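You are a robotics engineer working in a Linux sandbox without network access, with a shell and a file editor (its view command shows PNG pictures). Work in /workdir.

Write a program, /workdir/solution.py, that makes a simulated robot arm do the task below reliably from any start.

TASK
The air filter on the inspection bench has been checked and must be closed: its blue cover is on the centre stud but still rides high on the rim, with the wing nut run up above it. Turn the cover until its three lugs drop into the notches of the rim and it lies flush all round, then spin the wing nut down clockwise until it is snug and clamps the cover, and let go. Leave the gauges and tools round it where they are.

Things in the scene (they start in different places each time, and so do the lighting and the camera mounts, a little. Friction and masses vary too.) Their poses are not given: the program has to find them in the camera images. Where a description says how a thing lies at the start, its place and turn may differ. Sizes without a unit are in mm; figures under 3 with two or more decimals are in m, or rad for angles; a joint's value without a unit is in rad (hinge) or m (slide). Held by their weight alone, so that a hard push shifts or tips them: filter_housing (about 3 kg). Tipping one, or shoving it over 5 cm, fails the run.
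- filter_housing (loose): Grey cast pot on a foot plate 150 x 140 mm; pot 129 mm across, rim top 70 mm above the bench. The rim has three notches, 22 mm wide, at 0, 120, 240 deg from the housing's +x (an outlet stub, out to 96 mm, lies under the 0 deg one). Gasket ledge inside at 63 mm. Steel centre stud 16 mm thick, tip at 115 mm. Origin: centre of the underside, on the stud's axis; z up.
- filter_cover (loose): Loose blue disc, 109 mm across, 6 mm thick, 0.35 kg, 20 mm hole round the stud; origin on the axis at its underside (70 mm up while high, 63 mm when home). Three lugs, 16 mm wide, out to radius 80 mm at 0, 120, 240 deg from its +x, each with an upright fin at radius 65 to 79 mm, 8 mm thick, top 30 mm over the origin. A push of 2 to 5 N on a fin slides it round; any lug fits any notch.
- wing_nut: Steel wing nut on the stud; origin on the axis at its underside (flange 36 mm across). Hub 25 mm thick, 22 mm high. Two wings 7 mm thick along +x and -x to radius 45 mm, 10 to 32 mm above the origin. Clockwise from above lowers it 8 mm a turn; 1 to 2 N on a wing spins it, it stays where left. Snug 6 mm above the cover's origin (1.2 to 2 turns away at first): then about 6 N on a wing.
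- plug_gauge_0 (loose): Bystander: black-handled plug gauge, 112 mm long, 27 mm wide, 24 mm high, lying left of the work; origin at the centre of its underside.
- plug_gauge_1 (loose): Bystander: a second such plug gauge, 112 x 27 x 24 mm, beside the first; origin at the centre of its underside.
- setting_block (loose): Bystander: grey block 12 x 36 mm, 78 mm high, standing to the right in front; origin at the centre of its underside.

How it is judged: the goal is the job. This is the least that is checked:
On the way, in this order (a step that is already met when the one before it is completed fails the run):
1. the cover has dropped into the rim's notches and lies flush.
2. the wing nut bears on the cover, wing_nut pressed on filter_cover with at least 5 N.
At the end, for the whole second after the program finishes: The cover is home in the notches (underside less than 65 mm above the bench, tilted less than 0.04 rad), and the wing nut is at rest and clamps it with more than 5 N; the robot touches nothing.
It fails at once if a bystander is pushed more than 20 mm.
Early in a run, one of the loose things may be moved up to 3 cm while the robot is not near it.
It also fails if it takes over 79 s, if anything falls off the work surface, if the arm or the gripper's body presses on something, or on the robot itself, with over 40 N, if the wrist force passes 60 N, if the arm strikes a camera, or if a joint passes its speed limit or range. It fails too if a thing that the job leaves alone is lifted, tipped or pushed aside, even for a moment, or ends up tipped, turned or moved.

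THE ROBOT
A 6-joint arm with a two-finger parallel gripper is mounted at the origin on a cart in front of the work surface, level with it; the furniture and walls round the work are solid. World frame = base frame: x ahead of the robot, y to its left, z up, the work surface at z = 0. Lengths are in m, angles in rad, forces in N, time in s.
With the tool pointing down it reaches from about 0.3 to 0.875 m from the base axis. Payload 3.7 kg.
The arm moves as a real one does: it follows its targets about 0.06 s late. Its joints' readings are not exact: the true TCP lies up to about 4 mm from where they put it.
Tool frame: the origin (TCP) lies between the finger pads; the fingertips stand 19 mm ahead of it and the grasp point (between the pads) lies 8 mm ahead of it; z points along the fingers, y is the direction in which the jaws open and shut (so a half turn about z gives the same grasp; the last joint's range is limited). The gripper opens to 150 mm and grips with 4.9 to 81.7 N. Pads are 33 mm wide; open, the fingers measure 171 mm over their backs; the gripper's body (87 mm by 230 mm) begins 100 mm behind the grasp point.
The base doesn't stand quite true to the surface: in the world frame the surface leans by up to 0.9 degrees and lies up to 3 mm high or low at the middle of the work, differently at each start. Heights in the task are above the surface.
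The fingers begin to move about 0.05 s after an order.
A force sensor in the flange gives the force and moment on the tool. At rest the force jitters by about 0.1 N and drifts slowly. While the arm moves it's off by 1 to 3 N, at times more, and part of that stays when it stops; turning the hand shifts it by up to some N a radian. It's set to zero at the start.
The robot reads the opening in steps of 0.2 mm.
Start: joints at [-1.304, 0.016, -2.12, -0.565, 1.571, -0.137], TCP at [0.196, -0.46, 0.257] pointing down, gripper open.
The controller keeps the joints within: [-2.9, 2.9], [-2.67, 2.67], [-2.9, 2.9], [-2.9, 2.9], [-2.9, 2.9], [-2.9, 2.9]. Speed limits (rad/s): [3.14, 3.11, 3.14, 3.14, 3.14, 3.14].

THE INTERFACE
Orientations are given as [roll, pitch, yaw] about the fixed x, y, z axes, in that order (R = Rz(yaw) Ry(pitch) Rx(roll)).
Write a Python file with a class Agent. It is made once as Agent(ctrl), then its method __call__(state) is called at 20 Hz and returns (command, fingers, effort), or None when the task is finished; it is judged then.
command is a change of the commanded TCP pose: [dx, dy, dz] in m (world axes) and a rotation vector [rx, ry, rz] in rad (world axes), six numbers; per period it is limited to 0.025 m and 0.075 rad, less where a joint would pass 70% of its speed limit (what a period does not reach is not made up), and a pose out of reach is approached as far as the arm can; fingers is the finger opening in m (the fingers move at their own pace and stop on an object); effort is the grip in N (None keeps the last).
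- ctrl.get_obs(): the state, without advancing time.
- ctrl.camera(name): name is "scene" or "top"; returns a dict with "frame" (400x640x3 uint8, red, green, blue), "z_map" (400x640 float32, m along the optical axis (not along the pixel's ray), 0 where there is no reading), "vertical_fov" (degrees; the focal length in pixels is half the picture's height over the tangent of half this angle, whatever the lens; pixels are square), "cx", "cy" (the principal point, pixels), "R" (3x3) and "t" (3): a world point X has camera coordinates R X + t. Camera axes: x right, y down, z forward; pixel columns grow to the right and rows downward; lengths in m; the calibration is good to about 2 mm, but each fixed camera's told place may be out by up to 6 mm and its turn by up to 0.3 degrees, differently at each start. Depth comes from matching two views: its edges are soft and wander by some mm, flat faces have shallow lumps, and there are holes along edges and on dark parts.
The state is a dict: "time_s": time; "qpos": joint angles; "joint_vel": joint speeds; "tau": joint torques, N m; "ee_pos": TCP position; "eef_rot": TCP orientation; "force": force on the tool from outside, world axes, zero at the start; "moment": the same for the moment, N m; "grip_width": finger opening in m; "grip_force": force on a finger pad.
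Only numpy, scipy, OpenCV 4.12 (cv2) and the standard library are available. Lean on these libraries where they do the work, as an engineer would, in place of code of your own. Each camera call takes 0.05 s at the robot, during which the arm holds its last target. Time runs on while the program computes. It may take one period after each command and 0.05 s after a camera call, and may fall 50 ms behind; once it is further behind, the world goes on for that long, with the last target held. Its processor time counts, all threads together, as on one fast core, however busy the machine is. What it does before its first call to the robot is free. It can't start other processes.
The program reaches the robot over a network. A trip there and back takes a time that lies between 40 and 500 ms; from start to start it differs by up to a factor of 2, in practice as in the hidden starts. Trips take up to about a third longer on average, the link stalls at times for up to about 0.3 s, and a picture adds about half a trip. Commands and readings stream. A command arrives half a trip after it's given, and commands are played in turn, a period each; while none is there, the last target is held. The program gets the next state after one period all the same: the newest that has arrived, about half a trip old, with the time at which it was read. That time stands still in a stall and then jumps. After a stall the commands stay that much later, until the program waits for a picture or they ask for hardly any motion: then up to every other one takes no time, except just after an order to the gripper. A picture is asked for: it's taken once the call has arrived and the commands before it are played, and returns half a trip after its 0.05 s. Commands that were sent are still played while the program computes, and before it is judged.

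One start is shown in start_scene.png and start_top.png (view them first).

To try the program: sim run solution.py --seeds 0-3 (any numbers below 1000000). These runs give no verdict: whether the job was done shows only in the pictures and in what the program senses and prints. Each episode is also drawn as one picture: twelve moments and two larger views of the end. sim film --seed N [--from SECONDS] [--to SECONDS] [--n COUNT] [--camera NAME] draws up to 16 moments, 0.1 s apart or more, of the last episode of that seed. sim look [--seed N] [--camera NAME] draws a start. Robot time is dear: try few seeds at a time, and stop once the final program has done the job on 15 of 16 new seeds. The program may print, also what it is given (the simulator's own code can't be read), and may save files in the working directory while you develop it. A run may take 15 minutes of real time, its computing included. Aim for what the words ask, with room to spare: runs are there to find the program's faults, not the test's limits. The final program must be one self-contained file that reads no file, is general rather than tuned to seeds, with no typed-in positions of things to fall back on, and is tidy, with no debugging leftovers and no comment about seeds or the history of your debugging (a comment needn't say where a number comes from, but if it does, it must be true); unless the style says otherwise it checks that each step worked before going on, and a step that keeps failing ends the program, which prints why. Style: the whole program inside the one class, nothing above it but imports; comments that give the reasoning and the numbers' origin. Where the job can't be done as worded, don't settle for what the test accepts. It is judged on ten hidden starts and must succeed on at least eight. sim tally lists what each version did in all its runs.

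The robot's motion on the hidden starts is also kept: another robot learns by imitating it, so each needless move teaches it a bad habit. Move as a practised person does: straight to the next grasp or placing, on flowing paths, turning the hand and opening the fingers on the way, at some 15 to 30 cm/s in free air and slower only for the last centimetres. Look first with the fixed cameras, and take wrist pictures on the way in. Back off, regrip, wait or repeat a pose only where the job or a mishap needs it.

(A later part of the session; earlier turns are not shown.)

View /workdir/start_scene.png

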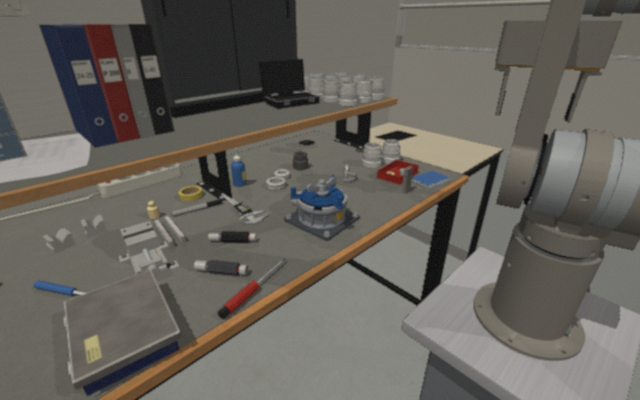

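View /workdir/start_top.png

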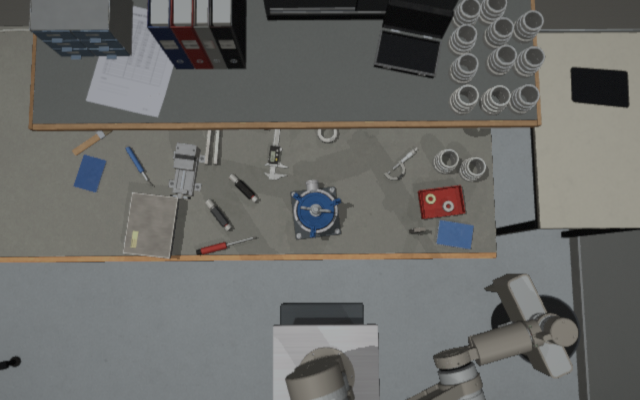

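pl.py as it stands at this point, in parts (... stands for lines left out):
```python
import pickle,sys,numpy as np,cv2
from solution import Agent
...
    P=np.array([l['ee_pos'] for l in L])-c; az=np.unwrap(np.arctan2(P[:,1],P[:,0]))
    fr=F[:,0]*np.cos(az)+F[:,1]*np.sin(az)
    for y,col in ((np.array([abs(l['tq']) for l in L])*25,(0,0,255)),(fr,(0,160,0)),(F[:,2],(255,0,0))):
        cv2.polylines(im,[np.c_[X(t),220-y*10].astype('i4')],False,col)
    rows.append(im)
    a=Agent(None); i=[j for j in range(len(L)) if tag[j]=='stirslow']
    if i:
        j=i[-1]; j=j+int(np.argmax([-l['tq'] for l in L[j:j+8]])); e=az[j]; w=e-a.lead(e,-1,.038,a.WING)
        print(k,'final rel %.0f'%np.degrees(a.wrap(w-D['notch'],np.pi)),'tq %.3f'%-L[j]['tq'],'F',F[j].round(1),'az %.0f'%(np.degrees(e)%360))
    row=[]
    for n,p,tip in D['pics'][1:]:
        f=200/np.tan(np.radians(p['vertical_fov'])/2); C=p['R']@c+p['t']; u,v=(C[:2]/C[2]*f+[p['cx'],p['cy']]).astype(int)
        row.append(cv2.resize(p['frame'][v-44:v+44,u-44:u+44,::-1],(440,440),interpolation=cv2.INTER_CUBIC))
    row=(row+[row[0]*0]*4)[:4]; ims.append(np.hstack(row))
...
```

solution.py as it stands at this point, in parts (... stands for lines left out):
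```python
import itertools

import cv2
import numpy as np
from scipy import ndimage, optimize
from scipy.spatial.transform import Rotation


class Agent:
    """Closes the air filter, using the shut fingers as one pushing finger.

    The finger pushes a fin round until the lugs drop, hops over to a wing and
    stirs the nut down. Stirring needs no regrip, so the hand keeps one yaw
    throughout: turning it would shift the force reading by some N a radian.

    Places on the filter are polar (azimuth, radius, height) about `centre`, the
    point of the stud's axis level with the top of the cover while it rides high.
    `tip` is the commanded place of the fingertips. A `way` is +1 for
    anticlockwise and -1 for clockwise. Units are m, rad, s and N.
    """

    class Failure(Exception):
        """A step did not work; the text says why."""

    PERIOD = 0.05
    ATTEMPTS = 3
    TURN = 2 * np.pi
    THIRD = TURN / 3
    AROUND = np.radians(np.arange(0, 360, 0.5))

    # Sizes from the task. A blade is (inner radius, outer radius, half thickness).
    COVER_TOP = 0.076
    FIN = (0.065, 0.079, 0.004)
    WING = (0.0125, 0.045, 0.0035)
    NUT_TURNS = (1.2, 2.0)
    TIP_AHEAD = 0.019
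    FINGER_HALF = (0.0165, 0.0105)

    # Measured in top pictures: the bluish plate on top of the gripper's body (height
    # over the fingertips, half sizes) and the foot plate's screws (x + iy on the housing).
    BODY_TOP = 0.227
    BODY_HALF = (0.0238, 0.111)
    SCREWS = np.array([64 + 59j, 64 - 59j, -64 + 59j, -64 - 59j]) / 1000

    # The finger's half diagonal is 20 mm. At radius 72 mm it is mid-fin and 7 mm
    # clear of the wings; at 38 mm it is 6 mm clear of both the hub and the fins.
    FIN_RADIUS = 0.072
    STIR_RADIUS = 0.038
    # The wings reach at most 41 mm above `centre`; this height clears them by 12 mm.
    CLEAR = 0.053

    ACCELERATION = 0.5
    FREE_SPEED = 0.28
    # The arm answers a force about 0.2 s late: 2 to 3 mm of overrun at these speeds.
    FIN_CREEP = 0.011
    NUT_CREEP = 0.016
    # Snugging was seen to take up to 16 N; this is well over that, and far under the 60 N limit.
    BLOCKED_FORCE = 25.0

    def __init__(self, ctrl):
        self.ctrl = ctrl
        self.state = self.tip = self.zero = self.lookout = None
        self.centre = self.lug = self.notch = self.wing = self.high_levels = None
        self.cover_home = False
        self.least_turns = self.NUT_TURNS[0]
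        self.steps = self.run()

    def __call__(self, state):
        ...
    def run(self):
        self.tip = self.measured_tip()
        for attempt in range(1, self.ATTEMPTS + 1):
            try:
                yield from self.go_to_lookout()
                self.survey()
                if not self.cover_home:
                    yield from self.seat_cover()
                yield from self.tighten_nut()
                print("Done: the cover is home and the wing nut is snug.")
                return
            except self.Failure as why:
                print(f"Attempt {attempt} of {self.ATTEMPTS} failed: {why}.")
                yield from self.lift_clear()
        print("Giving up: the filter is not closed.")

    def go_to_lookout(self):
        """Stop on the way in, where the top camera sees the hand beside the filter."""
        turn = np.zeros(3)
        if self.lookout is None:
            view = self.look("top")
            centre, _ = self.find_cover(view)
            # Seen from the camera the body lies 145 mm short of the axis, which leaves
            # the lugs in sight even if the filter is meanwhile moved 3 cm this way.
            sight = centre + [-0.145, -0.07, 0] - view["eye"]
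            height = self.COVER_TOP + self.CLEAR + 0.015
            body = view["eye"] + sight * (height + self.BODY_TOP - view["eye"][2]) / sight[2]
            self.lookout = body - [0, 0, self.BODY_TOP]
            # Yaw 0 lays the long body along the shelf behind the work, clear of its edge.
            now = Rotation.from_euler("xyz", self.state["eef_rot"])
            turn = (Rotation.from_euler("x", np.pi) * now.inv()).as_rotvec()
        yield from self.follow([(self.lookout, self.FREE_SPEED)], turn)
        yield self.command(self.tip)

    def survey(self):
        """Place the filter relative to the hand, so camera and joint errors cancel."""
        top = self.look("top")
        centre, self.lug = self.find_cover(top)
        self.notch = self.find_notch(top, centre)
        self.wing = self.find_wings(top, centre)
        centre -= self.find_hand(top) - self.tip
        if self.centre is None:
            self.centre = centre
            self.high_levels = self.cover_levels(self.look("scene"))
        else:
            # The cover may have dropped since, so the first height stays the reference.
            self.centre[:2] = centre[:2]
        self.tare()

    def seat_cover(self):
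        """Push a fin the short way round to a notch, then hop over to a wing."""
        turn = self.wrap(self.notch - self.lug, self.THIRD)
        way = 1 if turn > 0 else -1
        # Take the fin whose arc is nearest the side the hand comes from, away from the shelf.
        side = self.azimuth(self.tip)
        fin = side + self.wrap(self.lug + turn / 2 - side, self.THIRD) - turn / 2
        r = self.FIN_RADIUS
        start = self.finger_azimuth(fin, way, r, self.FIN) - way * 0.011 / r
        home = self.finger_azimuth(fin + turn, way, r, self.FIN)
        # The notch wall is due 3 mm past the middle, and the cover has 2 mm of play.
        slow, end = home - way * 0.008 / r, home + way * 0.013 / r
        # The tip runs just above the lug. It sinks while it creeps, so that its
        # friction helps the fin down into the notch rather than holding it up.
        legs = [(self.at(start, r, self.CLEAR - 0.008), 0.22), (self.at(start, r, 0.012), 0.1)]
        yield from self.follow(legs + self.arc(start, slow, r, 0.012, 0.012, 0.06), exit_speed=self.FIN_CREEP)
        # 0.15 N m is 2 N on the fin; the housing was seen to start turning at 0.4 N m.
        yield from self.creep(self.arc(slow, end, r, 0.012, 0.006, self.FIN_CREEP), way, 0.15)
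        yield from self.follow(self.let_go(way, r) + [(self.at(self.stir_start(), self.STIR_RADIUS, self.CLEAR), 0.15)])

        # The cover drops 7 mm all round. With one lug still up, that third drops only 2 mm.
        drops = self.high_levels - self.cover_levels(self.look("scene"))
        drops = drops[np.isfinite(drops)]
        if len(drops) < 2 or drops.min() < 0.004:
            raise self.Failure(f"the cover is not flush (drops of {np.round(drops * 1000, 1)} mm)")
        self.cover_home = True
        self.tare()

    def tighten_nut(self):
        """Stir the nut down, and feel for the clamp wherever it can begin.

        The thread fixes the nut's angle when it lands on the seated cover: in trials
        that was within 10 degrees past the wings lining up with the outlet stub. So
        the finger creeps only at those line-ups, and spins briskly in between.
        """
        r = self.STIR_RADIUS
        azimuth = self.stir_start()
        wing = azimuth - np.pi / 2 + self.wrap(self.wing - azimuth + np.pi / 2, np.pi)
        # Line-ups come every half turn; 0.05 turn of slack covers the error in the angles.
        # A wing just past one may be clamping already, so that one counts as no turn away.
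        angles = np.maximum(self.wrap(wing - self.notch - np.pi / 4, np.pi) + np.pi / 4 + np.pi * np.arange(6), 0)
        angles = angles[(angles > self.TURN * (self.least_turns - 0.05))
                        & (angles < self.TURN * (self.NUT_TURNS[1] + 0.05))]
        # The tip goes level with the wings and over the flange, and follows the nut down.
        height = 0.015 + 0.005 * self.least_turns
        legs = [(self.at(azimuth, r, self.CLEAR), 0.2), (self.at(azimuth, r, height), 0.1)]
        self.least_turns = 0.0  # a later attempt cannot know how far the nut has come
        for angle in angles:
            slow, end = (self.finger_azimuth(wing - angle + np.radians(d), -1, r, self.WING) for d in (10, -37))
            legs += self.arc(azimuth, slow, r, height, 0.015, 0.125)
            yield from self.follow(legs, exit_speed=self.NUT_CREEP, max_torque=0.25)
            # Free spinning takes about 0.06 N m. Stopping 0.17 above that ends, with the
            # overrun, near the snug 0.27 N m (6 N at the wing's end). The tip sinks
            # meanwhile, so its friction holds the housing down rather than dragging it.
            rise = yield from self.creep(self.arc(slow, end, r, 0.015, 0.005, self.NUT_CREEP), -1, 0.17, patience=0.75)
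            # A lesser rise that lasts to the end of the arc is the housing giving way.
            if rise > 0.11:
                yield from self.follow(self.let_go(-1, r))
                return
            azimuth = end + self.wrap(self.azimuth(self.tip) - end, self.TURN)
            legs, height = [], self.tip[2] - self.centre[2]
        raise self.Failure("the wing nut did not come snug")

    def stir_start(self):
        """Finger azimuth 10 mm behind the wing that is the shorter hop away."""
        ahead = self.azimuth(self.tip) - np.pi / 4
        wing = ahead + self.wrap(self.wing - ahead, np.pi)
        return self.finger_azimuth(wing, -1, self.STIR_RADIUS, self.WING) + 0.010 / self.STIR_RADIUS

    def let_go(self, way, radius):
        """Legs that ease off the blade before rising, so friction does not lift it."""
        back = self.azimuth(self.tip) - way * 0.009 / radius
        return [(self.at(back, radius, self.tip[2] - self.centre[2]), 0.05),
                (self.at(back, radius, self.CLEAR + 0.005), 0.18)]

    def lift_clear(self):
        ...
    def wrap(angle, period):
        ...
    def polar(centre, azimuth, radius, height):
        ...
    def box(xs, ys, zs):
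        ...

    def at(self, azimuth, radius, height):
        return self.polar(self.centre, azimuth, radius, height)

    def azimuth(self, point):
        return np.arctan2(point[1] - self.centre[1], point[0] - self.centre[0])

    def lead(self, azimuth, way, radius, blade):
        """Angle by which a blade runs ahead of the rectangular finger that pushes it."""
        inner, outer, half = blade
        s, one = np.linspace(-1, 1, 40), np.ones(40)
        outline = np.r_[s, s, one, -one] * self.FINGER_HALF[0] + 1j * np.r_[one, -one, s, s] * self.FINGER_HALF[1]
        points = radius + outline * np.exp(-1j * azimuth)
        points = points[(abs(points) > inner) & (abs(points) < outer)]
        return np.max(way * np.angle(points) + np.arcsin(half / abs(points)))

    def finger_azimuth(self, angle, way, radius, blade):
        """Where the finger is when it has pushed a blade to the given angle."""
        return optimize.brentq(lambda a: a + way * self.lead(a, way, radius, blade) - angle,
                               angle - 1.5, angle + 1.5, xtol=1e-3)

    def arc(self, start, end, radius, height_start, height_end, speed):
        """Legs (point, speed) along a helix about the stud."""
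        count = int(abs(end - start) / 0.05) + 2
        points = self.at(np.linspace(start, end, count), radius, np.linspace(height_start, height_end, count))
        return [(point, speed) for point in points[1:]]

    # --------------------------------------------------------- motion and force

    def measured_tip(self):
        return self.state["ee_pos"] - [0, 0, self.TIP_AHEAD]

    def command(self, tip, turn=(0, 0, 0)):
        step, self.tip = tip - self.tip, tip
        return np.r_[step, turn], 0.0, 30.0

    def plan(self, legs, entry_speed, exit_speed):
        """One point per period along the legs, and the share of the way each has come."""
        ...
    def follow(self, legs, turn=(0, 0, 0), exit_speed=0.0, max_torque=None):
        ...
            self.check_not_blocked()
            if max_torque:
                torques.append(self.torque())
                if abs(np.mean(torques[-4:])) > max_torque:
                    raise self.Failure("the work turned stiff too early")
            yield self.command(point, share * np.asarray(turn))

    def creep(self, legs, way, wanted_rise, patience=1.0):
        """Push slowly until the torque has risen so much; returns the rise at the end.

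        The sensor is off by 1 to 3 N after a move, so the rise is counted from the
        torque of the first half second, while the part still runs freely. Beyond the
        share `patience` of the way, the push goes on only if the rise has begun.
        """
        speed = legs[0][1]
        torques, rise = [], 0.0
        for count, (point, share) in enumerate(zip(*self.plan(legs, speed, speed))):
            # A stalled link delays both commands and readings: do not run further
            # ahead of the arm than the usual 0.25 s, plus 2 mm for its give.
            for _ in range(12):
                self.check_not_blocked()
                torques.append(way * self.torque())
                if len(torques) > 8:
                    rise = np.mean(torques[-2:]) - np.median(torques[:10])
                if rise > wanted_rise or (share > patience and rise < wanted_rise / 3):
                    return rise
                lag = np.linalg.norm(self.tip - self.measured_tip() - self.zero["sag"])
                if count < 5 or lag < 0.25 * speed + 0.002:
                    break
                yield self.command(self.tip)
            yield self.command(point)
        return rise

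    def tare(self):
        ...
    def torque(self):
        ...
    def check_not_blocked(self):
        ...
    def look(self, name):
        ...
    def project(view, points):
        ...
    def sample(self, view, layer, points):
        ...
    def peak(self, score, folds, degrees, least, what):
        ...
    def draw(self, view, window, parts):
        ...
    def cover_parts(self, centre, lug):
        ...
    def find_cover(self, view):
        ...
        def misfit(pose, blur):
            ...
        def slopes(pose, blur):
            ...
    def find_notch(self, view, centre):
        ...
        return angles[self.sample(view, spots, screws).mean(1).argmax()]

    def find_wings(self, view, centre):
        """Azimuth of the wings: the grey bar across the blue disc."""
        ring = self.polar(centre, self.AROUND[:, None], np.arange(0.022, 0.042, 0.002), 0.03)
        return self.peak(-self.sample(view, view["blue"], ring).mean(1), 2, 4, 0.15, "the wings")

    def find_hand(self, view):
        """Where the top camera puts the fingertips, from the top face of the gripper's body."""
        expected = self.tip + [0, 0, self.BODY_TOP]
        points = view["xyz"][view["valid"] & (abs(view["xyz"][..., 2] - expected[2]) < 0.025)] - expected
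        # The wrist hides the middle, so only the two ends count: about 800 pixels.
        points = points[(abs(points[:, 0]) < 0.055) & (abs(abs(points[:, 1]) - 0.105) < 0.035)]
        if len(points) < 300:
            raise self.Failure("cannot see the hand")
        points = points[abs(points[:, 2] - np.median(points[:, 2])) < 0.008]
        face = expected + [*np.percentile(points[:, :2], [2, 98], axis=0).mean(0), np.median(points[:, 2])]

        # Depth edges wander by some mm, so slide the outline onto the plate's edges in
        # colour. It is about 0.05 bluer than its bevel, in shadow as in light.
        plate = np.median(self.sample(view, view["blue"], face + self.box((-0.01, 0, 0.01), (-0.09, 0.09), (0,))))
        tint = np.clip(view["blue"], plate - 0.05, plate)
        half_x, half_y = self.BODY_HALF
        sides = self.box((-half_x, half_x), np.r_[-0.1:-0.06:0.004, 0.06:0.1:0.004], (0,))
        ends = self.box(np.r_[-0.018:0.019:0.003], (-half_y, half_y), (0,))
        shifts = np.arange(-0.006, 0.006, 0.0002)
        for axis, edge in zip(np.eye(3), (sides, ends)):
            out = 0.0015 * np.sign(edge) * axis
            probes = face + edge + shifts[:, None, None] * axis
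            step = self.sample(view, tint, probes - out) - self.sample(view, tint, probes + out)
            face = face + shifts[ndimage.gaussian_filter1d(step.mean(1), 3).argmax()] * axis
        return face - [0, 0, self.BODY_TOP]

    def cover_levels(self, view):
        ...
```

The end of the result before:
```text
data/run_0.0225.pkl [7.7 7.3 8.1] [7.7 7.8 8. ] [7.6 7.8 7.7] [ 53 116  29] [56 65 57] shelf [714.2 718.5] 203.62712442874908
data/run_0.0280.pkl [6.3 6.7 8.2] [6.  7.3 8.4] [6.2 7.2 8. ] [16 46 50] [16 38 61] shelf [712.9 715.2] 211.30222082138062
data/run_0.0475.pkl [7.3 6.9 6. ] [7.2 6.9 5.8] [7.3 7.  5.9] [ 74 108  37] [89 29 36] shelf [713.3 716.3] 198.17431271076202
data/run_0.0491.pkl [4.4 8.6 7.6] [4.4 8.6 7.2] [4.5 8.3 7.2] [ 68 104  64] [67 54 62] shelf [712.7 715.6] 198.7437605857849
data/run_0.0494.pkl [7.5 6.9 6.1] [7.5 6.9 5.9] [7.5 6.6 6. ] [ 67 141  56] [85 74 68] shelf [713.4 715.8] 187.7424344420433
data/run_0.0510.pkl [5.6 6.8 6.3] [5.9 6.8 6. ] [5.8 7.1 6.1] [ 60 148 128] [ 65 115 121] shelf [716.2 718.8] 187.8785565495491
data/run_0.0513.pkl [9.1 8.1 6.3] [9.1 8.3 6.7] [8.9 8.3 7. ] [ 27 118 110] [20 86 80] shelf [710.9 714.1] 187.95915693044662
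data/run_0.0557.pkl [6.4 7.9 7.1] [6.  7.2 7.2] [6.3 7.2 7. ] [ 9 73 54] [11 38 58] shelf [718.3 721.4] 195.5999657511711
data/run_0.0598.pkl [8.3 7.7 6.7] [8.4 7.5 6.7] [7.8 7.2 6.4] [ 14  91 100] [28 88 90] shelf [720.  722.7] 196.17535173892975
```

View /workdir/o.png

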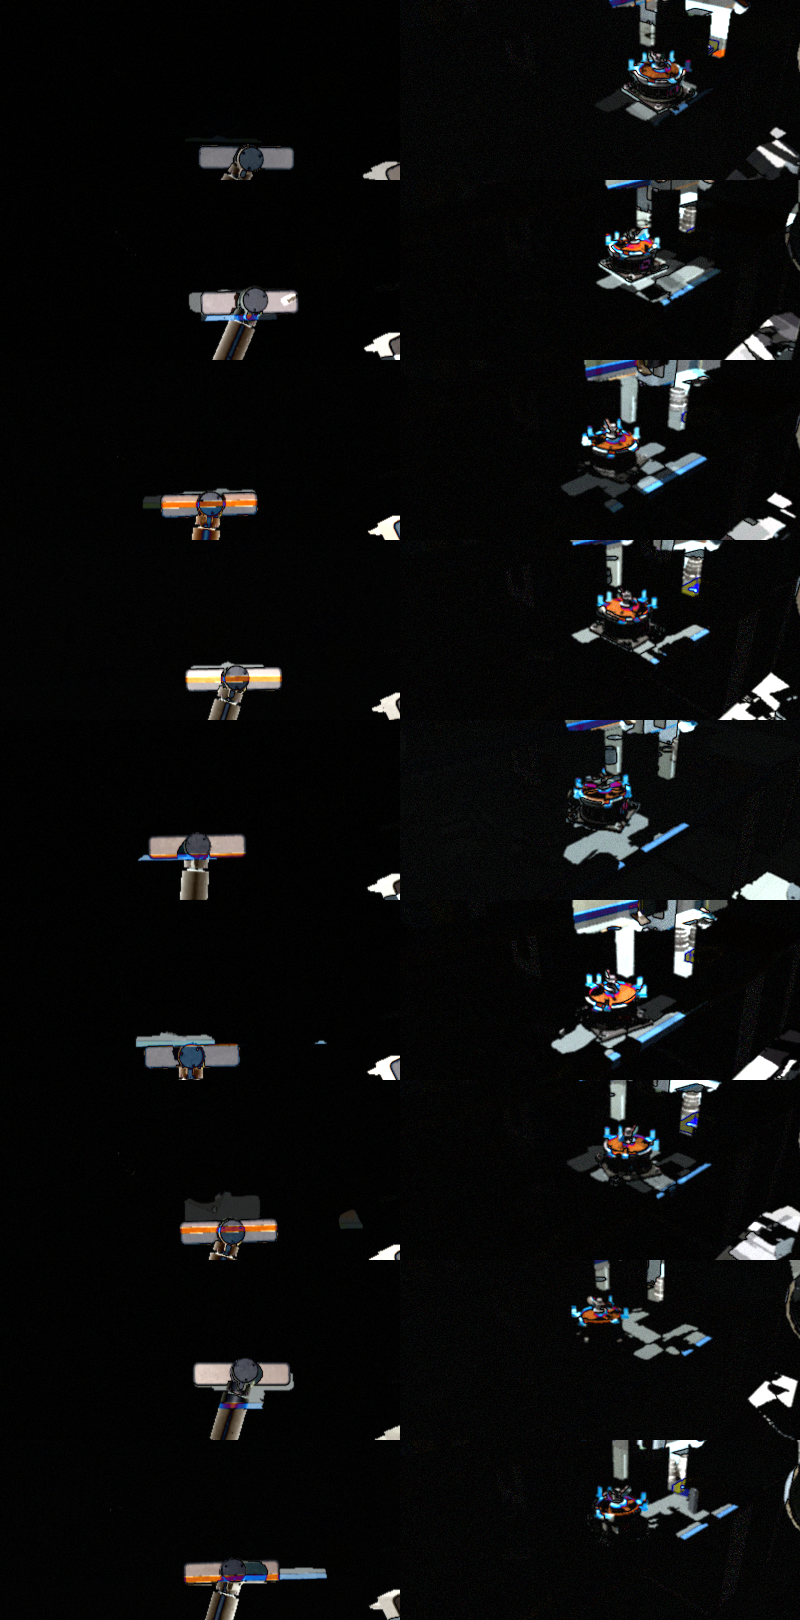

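```bash
cd /workdir; python - <<'E'
s=open('solution.py').read()
def rep(a,b):
    global s
    assert s.count(a)==1,a
    s=s.replace(a,b)
def between(a,b,new):
    global s
    i=s.index(a); j=s.index(b,i); s=s[:i]+new+s[j:]
rep("from scipy.spatial.transform import Rotation\n","from scipy.spatial.transform import Rotation\n")
between("    The finger pushes a fin round",'    """\n\n    class Failure','''    The finger pushes a fin round until the lugs drop, hops over to a wing and
    stirs the nut down, which needs no regrip. The hand turns only in free air:
    turning it shifts the force reading by some N a radian.

    Places on the filter are polar (azimuth, radius, height) about `centre`, the
    point of the stud's axis level with the top of the cover while it rides high.
    `tip` and `yaw` are the commanded place of the fingertips and turn of the hand.
    A `way` is +1 for anticlockwise and -1 for clockwise. A path is a list of legs
    (end point, speed) or (end point, speed, yaw at the end). Units: m, rad, s, N.
''')
rep('''    AROUND = np.radians(np.arange(0, 360, 0.5))
''','''    AROUND = np.radians(np.arange(0, 360, 0.5))
    YAWS = np.radians(np.arange(-90, 91, 3))
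''')
rep('''    FINGER_HALF = (0.0165, 0.0105)
''','''    FINGER_HALF = (0.0165, 0.0105)
    BODY_HALF = (0.0435, 0.115)
''')
rep('''    BODY_TOP = 0.227
    BODY_HALF = (0.0238, 0.111)
''','''    BODY_TOP = 0.227
    PLATE_HALF = (0.0238, 0.111)
''')
rep("half_x, half_y = self.BODY_HALF","half_x, half_y = self.PLATE_HALF")
rep('''    FREE_SPEED = 0.28
''','''    FREE_SPEED = 0.28
    TURN_SPEED = 1.25  # a command may turn the hand at 1.5 rad/s at most
''')
rep('''        self.state = self.tip = self.zero = self.lookout = None
        self.centre = self.lug = self.notch = self.wing = self.high_levels = None
''','''        self.state = self.tip = self.yaw = self.zero = self.lookout = None
        self.centre = self.lug = self.notch = self.wing = self.shelf = self.high_levels = None
''')
rep("        self.tip = self.measured_tip()\n","        self.tip, self.yaw = self.measured_tip(), self.state[\"eef_rot\"][2]\n")
between("        turn = np.zeros(3)\n","    def survey",'''        if self.lookout is None:
            view = self.look("top")
            centre, _ = self.find_cover(view)
            # Seen from the camera the body lies 145 mm short of the axis, which leaves
            # the lugs in sight even if the filter is meanwhile moved 3 cm this way.
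            sight = centre + [-0.145, -0.07, 0] - view["eye"]
            height = self.COVER_TOP + self.CLEAR + 0.015
            body = view["eye"] + sight * (height + self.BODY_TOP - view["eye"][2]) / sight[2]
            # Stay outside the arm's inner reach limit of about 0.3 m.
            self.lookout = np.r_[body[:2] * max(1, 0.315 / np.hypot(*body[:2])), height]
        yield from self.follow([(self.lookout, self.FREE_SPEED, 0.0)])
        yield self.command(self.tip)  # one period for the arm to catch up before the picture

''')
rep('''        centre -= self.find_hand(top) - self.tip
''','''        error = self.find_hand(top) - self.tip
        self.shelf = self.find_shelf(top, centre) - error[0]
        centre -= error
''')
between("        # Take the fin whose arc","        # The notch wall is due",'''        r = self.FIN_RADIUS
        stir_yaw = self.choose_stir_yaw()
        fin, yaw = self.choose_fin(turn, way, stir_yaw)
        start = self.finger_azimuth(fin, way, r, yaw, self.FIN) - way * 0.011 / r
        home = self.finger_azimuth(fin + turn, way, r, yaw, self.FIN)
''')
rep('''        legs = [(self.at(start, r, self.CLEAR - 0.008), 0.22), (self.at(start, r, 0.012), 0.1)]
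''','''        legs = [(self.at(start, r, self.CLEAR), self.FREE_SPEED, yaw), (self.at(start, r, 0.012), 0.1)]
''')
rep('''        yield from self.follow(self.let_go(way, r) + [(self.at(self.stir_start(), self.STIR_RADIUS, self.CLEAR), 0.15)])
''','''        above_wing = self.at(self.stir_start(stir_yaw)[1], self.STIR_RADIUS, self.CLEAR)
        yield from self.follow(self.let_go(way, r) + [(above_wing, 0.2, stir_yaw)])
''')
rep('''        # The cover drops 7 mm all round. With one lug still up, that third drops only 2 mm.
''','''        # The cover drops 7 mm all round; depth shows each third to about 1 mm. With one
        # lug still up, that third would drop 2.2 mm and the mean 4.7 mm.
''')
rep("drops.min() < 0.004:","drops.min() < 0.003 or drops.mean() < 0.005:")
rep('''        self.cover_home = True
        self.tare()
''','''        self.cover_home = True
''')
between("        r = self.STIR_RADIUS\n        azimuth = self.stir_start()","        # Line-ups come",'''        r = self.STIR_RADIUS
        yaw = self.choose_stir_yaw()
        wing, azimuth = self.stir_start(yaw)
        yield from self.follow([(self.at(azimuth, r, self.CLEAR), self.FREE_SPEED, yaw)])
        self.tare()
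''')
rep("legs = [(self.at(azimuth, r, self.CLEAR), 0.2), (self.at(azimuth, r, height), 0.1)]","legs = [(self.at(azimuth, r, height), 0.1)]")
rep("np.radians(d), -1, r, self.WING)","np.radians(d), -1, r, yaw, self.WING)")
between("    def stir_start","    def let_go",'''    def choose_fin(self, turn, way, next_yaw):
        """The fin to push and the hand's yaw for it, for the least time in transit.

        The finger's narrow side must lead, to within 40 degrees all along the arc. Then
        a corner bears on the fin's face; the broad side would meet the fin's edge at
        a slant, lock by friction and drag the housing along.
        """
        best = (np.inf, None, None)
        for fin in self.lug + self.THIRD * np.arange(3):
            # The finger starts about 0.4 rad behind the fin and trails it by about 0.25.
            path = self.at(np.linspace(fin - way * 0.4, fin + turn, 8), self.FIN_RADIUS, self.CLEAR)
            slant = abs(self.wrap(fin + turn / 2 - self.YAWS - np.pi / 2, np.pi)) + abs(turn) / 2
            transit = np.maximum(np.linalg.norm(path[0] - self.tip) / self.FREE_SPEED,
                                 abs(self.YAWS - self.yaw) / self.TURN_SPEED)
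            cost = transit + abs(self.YAWS - next_yaw) / self.TURN_SPEED
            cost += 100 * np.maximum(slant - np.radians(40), 0) + self.shelf_penalty(path[:, 0].max())
            if cost.min() < best[0]:
                best = (cost.min(), fin, self.YAWS[cost.argmin()])
        return best[1:]

    def choose_stir_yaw(self):
        """The least yaw at which the finger bears far out on the wing as the nut clamps.

        The finger's inner corner has half the lever of the wing's end, and the doubled
        push would slide the housing. That corner leads while the wing points between
        0 and 40 degrees clockwise of the finger's broad side.
        """
        # The clamp builds up from 0 to 20 degrees past the stub; 4 degrees more for safety.
        off_worst = abs(self.wrap(self.notch - np.radians(10) - self.YAWS + np.radians(20), np.pi))
        cost = abs(self.YAWS) + 5 * np.maximum(np.radians(20 + 10 + 4) - off_worst, 0)
        return self.YAWS[np.argmin(cost + self.shelf_penalty(self.centre[0] + self.STIR_RADIUS))]

    def shelf_penalty(self, tip_x):
        """For each of YAWS, a prohibitive cost if the body comes within 10 mm of the shelf."""
        reach = abs(np.c_[np.cos(self.YAWS), np.sin(self.YAWS)]) @ self.BODY_HALF
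        return 1e4 * np.maximum(tip_x + reach + 0.010 - self.shelf, 0)

    def stir_start(self, yaw):
        """The wing that is the shorter hop away, and the finger's azimuth 10 mm behind it."""
        ahead = self.azimuth(self.tip) - np.pi / 4
        wing = ahead + self.wrap(self.wing - ahead, np.pi)
        return wing, self.finger_azimuth(wing, -1, self.STIR_RADIUS, yaw, self.WING) + 0.010 / self.STIR_RADIUS

''')
rep("def lead(self, azimuth, way, radius, blade):","def lead(self, azimuth, way, radius, yaw, blade):")
rep("np.exp(-1j * azimuth)","np.exp(1j * (yaw - azimuth))")
rep("def finger_azimuth(self, angle, way, radius, blade):","def finger_azimuth(self, angle, way, radius, yaw, blade):")
rep("self.lead(a, way, radius, blade)","self.lead(a, way, radius, yaw, blade)")
rep('"""Legs (point, speed) along a helix about the stud."""','"""Legs along a helix about the stud."""')
between("    def command(","    def creep(",'''    def command(self, tip, yaw=None):
        """The step to a new commanded pose, with the fingers shut."""
        yaw = self.yaw if yaw is None else yaw
        step = np.r_[tip - self.tip, 0, 0, yaw - self.yaw]
        self.tip, self.yaw = tip, yaw
        return step, 0.0, 30.0

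    def plan(self, legs, entry_speed, exit_speed):
        """One pose (x, y, z, yaw) per period along the legs."""
        poses = [np.r_[self.tip, self.yaw]]
        for point, _, *yaw in legs:
            poses.append(np.r_[point, yaw or poses[-1][3]])
        # A radian of turn counts as 5 mm of way, so that a turn on the spot has a length too.
        reach = np.r_[0, np.cumsum(np.linalg.norm(np.diff(poses, axis=0) * [1, 1, 1, 0.005], axis=1))]
        if reach[-1] < 0.001:
            return np.empty((0, 4))
        s, ds = np.linspace(0, reach[-1], int(reach[-1] / 0.0005) + 2, retstep=True)
        path = np.stack([np.interp(s, reach, x) for x in np.transpose(poses)], 1)
        # Round the corners over 4 mm; odd padding keeps both ends in place.
        pad = min(32, len(s) - 1)
        path = np.pad(path, ((pad, pad), (0, 0)), "reflect", reflect_type="odd")
        path = ndimage.gaussian_filter1d(path, pad / 4, axis=0)[pad:-pad]
        # Squared speed: the leg's own limit, less in turns and bends, ramped both ways.
        limit = np.array([leg[1] for leg in legs])[np.clip(np.searchsorted(reach, s) - 1, 0, len(legs) - 1)]
        slope = np.gradient(path, ds, axis=0)
        limit = np.minimum(limit, self.TURN_SPEED / (abs(slope[:, 3]) + 1e-6))
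        bend = np.linalg.norm(np.gradient(slope[:, :3], ds, axis=0), axis=1)
        square = np.minimum(limit ** 2, self.ACCELERATION / (bend + 1e-6))
        square[0], square[-1] = entry_speed ** 2, exit_speed ** 2
        gain = 2 * self.ACCELERATION * s
        square = np.minimum.accumulate(square - gain) + gain
        square = np.minimum.accumulate((square + gain)[::-1])[::-1] - gain
        speed = np.sqrt(np.maximum(square, 0))
        clock = np.r_[0, np.cumsum(2 * ds / (speed[1:] + speed[:-1]))]
        times = np.linspace(0, clock[-1], int(clock[-1] / self.PERIOD) + 2)[1:]
        return np.stack([np.interp(times, clock, x) for x in path.T], 1)

    def follow(self, legs, exit_speed=0.0, max_torque=None):
        """Move through the legs in one flowing motion."""
        torques = [0.0] * 3
        for pose in self.plan(legs, 0.0, exit_speed):
            self.check_not_blocked()
            if max_torque:
                torques.append(self.torque())
                if abs(np.mean(torques[-4:])) > max_torque:
                    raise self.Failure("the work turned stiff too early")
            yield self.command(pose[:3], pose[3])

''')
rep('''        for count, (point, share) in enumerate(zip(*self.plan(legs, speed, speed))):
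''','''        poses = self.plan(legs, speed, speed)
        for count, pose in enumerate(poses):
''')
rep("(share > patience and","(count > patience * len(poses) and")
rep("            yield self.command(point)\n","            yield self.command(pose[:3])\n")
rep('''    def find_hand(''','''    def find_shelf(self, view, centre):
        """The x of the nearest thing behind the filter that is high enough to meet the body."""
        x, y, z = (view["xyz"][view["valid"]] - centre).T
        x = x[(x > 0.06) & (abs(y) < 0.2) & (z > 0.08)]
        return centre[0] + np.percentile(x, 0.2) if len(x) else np.inf

    def find_hand(''')
open('solution.py','w').write(s)
w=open('wrap.txt').read().replace("    def extra","""    def choose_fin(s,t,w,n):
        r=super().choose_fin(t,w,n); print('fin az,yaw,stiryaw',np.degrees([r[0]%s.TURN,r[1],n]).round(),'shelf %.3f'%s.shelf); return r
    def extra""")
open('wrap.txt','w').write(w)
p=open('pl.py').read().replace("a.lead(e,-1,.038,a.WING)","a.lead(e,-1,.038,L[j]['eef_rot'][2],a.WING)")
open('pl.py','w').write(p)
E
cat > t7.py <<'E'
import numpy as np
from solution import Agent
rng=np.random.default_rng(0); a=Agent(None); R=[]
for i in range(3000):
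    a.centre=np.array([rng.uniform(.43,.63),0,.076]); a.shelf=.714; a.notch=np.radians(rng.uniform(-40,40)); turn=np.radians(rng.uniform(18,60))*rng.choice([-1,1]); a.lug=a.notch-turn
    a.tip=a.centre+[-.15,-.07,.068]; a.yaw=0; way=int(np.sign(turn))
    sy=a.choose_stir_yaw(); fin,yaw=a.choose_fin(turn,way,sy)
    sl=abs(a.wrap(fin+turn/2-yaw-np.pi/2,np.pi))+abs(turn)/2
    az=np.linspace(a.finger_azimuth(fin,way,.072,yaw,a.FIN)-way*.153,a.finger_azimuth(fin+turn,way,.072,yaw,a.FIN)+way*.18,20)
    ext=lambda y:.0435*abs(np.cos(y))+.115*abs(np.sin(y))
    R.append([a.centre[0]*1e3,np.degrees(sl),abs(np.degrees(yaw)),abs(np.degrees(sy)),abs(np.degrees(sy-yaw)),(.714-a.centre[0]-.072*np.cos(az).max()-ext(yaw))*1e3,(.714-a.centre[0]-.038-ext(sy))*1e3])
R=np.array(R); np.set_printoptions(precision=0,suppress=True)
for lo,hi in((430,540),(540,580),(580,605),(605,630)):
    print(lo,hi); print(np.percentile(R[(R[:,0]>lo)&(R[:,0]<hi)],[0,50,90,100],axis=0)[:,1:])
E
python t7.py
```

```text
430 540
[[  9.   0.   0.   0.  15.  37.]
 [ 37.  18.  15.   3. 137. 120.]
 [ 39.  33.  30.  15. 205. 169.]
 [ 40.  57.  36.  33. 252. 202.]]
540 580
[[ 10.   0.   0.   0.   6.  10.]
 [ 37.  15.  15.   3.  68.  47.]
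 [ 39.  33.  30.  18. 114.  77.]
 [ 40.  87.  36.  78. 139.  92.]]
580 605
[[11.  0.  0.  0.  5. 10.]
 [34. 12.  9.  3. 47. 15.]
 [39. 63. 18. 66. 81. 39.]
 [40. 84. 21. 81. 99. 51.]]
605 630
[[11.  0.  0.  0.  6.  3.]
 [38. 21.  0. 18. 36. 12.]
 [40. 66.  6. 66. 67. 17.]
 [45. 78.  6. 78. 81. 27.]]
```

```bash
cd /workdir; sed -i 's/# The finger starts about 0.4 rad behind the fin and trails it by about 0.25./# The finger starts at most 0.5 rad behind the fin and ends short of it./; s/fin - way \* 0.4, fin + turn/fin - way * 0.5, fin + turn/' solution.py; cat solution.py wrap.txt > dev.py && sim run dev.py --seeds 5-10 | tee out.txt; python pl.py $(grep key out.txt | awk '{print $2}')
```

View /workdir/o.png

View /workdir/o2.png

```text
seed 5: ran (17.58 s)
  peaks (forces smoothed over 0.04 s; joint_speed as a share of its limit): {'wrist_N': 12.01, 'joint_speed': 0.29}
  printed:
    cover [461.3 123.6  63.1] 8.7
    cover [461.2 123.5  64.9] 8.7
    centre [461.6 122.   74.3] turn,notch,wing [-22. 347. 154.]
    fin az,yaw,stiryaw [129.  33.  33.] shelf 0.717
    fin rise 0.23 left 7.9 mm
    drops [6.7 6.6 6.4]
    stir rise -0.01 left 7.6 mm
    stir rise 0.18 left 15.1 mm
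    Done: the cover is home and the wing nut is snug.
    key 0.0510
seed 6: ran (15.66 s)
  peaks (forces smoothed over 0.04 s; joint_speed as a share of its limit): {'wrist_N': 6.63, 'joint_speed': 0.33}
  printed:
    cover [447.4 -46.4  84.9] 38.6
    cover [447.6 -46.3  86.5] 38.6
    centre [445.3 -44.   81.4] turn,notch,wing [-46. 352. 170.]
    fin az,yaw,stiryaw [279. -30. -33.] shelf 0.712
    fin rise 0.21 left 8.9 mm
    drops [8.  7.3 8.2]
    stir rise 0.18 left 10.6 mm
    Done: the cover is home and the wing nut is snug.
    key 0.0225
seed 7: ran (15.22 s)
  peaks (forces smoothed over 0.04 s; joint_speed as a share of its limit): {'wrist_N': 7.16, 'joint_speed': 0.25}
  printed:
    cover [543.4 -64.6  85.3] 43.4
    cover [543.7 -64.8  84. ] 43.7
    centre [541.8 -66.2  78.9] turn,notch,wing [-50. 353.  90.]
    fin az,yaw,stiryaw [284. -24. -33.] shelf 0.711
    fin rise 0.20 left 8.4 mm
    drops [nan 6.5 6.8]
    stir rise 0.18 left 15.9 mm
    Done: the cover is home and the wing nut is snug.
    key 0.0280
seed 8: ran (24.47 s)
  peaks (forces smoothed over 0.04 s; joint_speed as a share of its limit): {'wrist_N': 8.98, 'joint_speed': 0.26}
  printed:
    cover [496.5  70.   76.3] 65.6
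    cover [496.5  70.1  78.3] 65.5
    centre [496.4  71.1  76.4] turn,notch,wing [-49.  16. 168.]
    fin az,yaw,stiryaw [306.  -3.  -9.] shelf 0.713
    fin rise 0.18 left 6.3 mm
    drops [5.8 1.7 8.3]
    Attempt 1 of 3 failed: the cover is not flush (drops of [5.8 1.7 8.3] mm).
    cover [495.1  47.9  71.1] 15.4
    centre [495.3  49.4  76.4] turn,notch,wing [  2.  17. 166.]
    fin az,yaw,stiryaw [255.  -9.  -9.] shelf 0.713
    fin rise 0.19 left 8.4 mm
    drops [6.5 5.1 7.5]
    stir rise -0.01 left 8.4 mm
    stir rise 0.19 left 10.6 mm
    Done: the cover is home and the wing nut is snug.
    key 0.0475
seed 9: ran (17.32 s)
  peaks (forces smoothed over 0.04 s; joint_speed as a share of its limit): {'wrist_N': 7.73, 'joint_speed': 0.23}
  printed:
    cover [470.1 -71.1  75.2] 111.3
    cover [469.8 -70.9  76.2] 111.3
    centre [461.7 -75.2  76.1] turn,notch,wing [24. 16.  8.]
    fin az,yaw,stiryaw [231.  -9.  -9.] shelf 0.716
    fin rise 0.29 left 6.8 mm
    drops [6.3 6.7 6.2]
    stir rise -0.00 left 8.4 mm
    stir rise 0.17 left 11.5 mm
    Done: the cover is home and the wing nut is snug.
    key 0.0557
seed 10: ran (16.79 s)
  peaks (forces smoothed over 0.04 s; joint_speed as a share of its limit): {'wrist_N': 9.45, 'joint_speed': 0.23}
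  printed:
    cover [ 524.6 -107.6   73.4] 68.8
    cover [ 524.6 -107.6   73.9] 68.8
    centre [ 523.6 -110.9   76.2] turn,notch,wing [ 31. 340.  46.]
    fin az,yaw,stiryaw [309.  30.  24.] shelf 0.715
    fin rise 0.25 left 7.3 mm
    drops [8.  7.4 6.3]
    stir rise 0.04 left 7.4 mm
    stir rise 0.17 left 14.0 mm
    Done: the cover is home and the wing nut is snug.
    key 0.0389
seed 5 drawn, picture: /workdir/pics/film_28_5.png
seed 6 drawn, picture: /workdir/pics/film_28_6.png
seed 7 drawn, picture: /workdir/pics/film_28_7.png
seed 8 drawn, picture: /workdir/pics/film_28_8.png
seed 9 drawn, picture: /workdir/pics/film_28_9.png
seed 10 drawn, picture: /workdir/pics/film_28_10.png
6 run
0.0510 final rel -14 tq 0.346 F [  0.6 -11.4   7. ] az 190
0.0225 final rel -18 tq 0.247 F [-0.6  5.7  3.5] az 359
0.0280 final rel -11 tq 0.247 F [ 1.7 -7.2  3.3] az 189
0.0475 final rel -17 tq 0.237 F [ 2.4 -7.2  3.7] az 205
0.0557 final rel -14 tq 0.230 F [ 4.8 -6.5  2.3] az 207
0.0389 final rel -12 tq 0.198 F [-2.1 11.1  3.4] az 5
```

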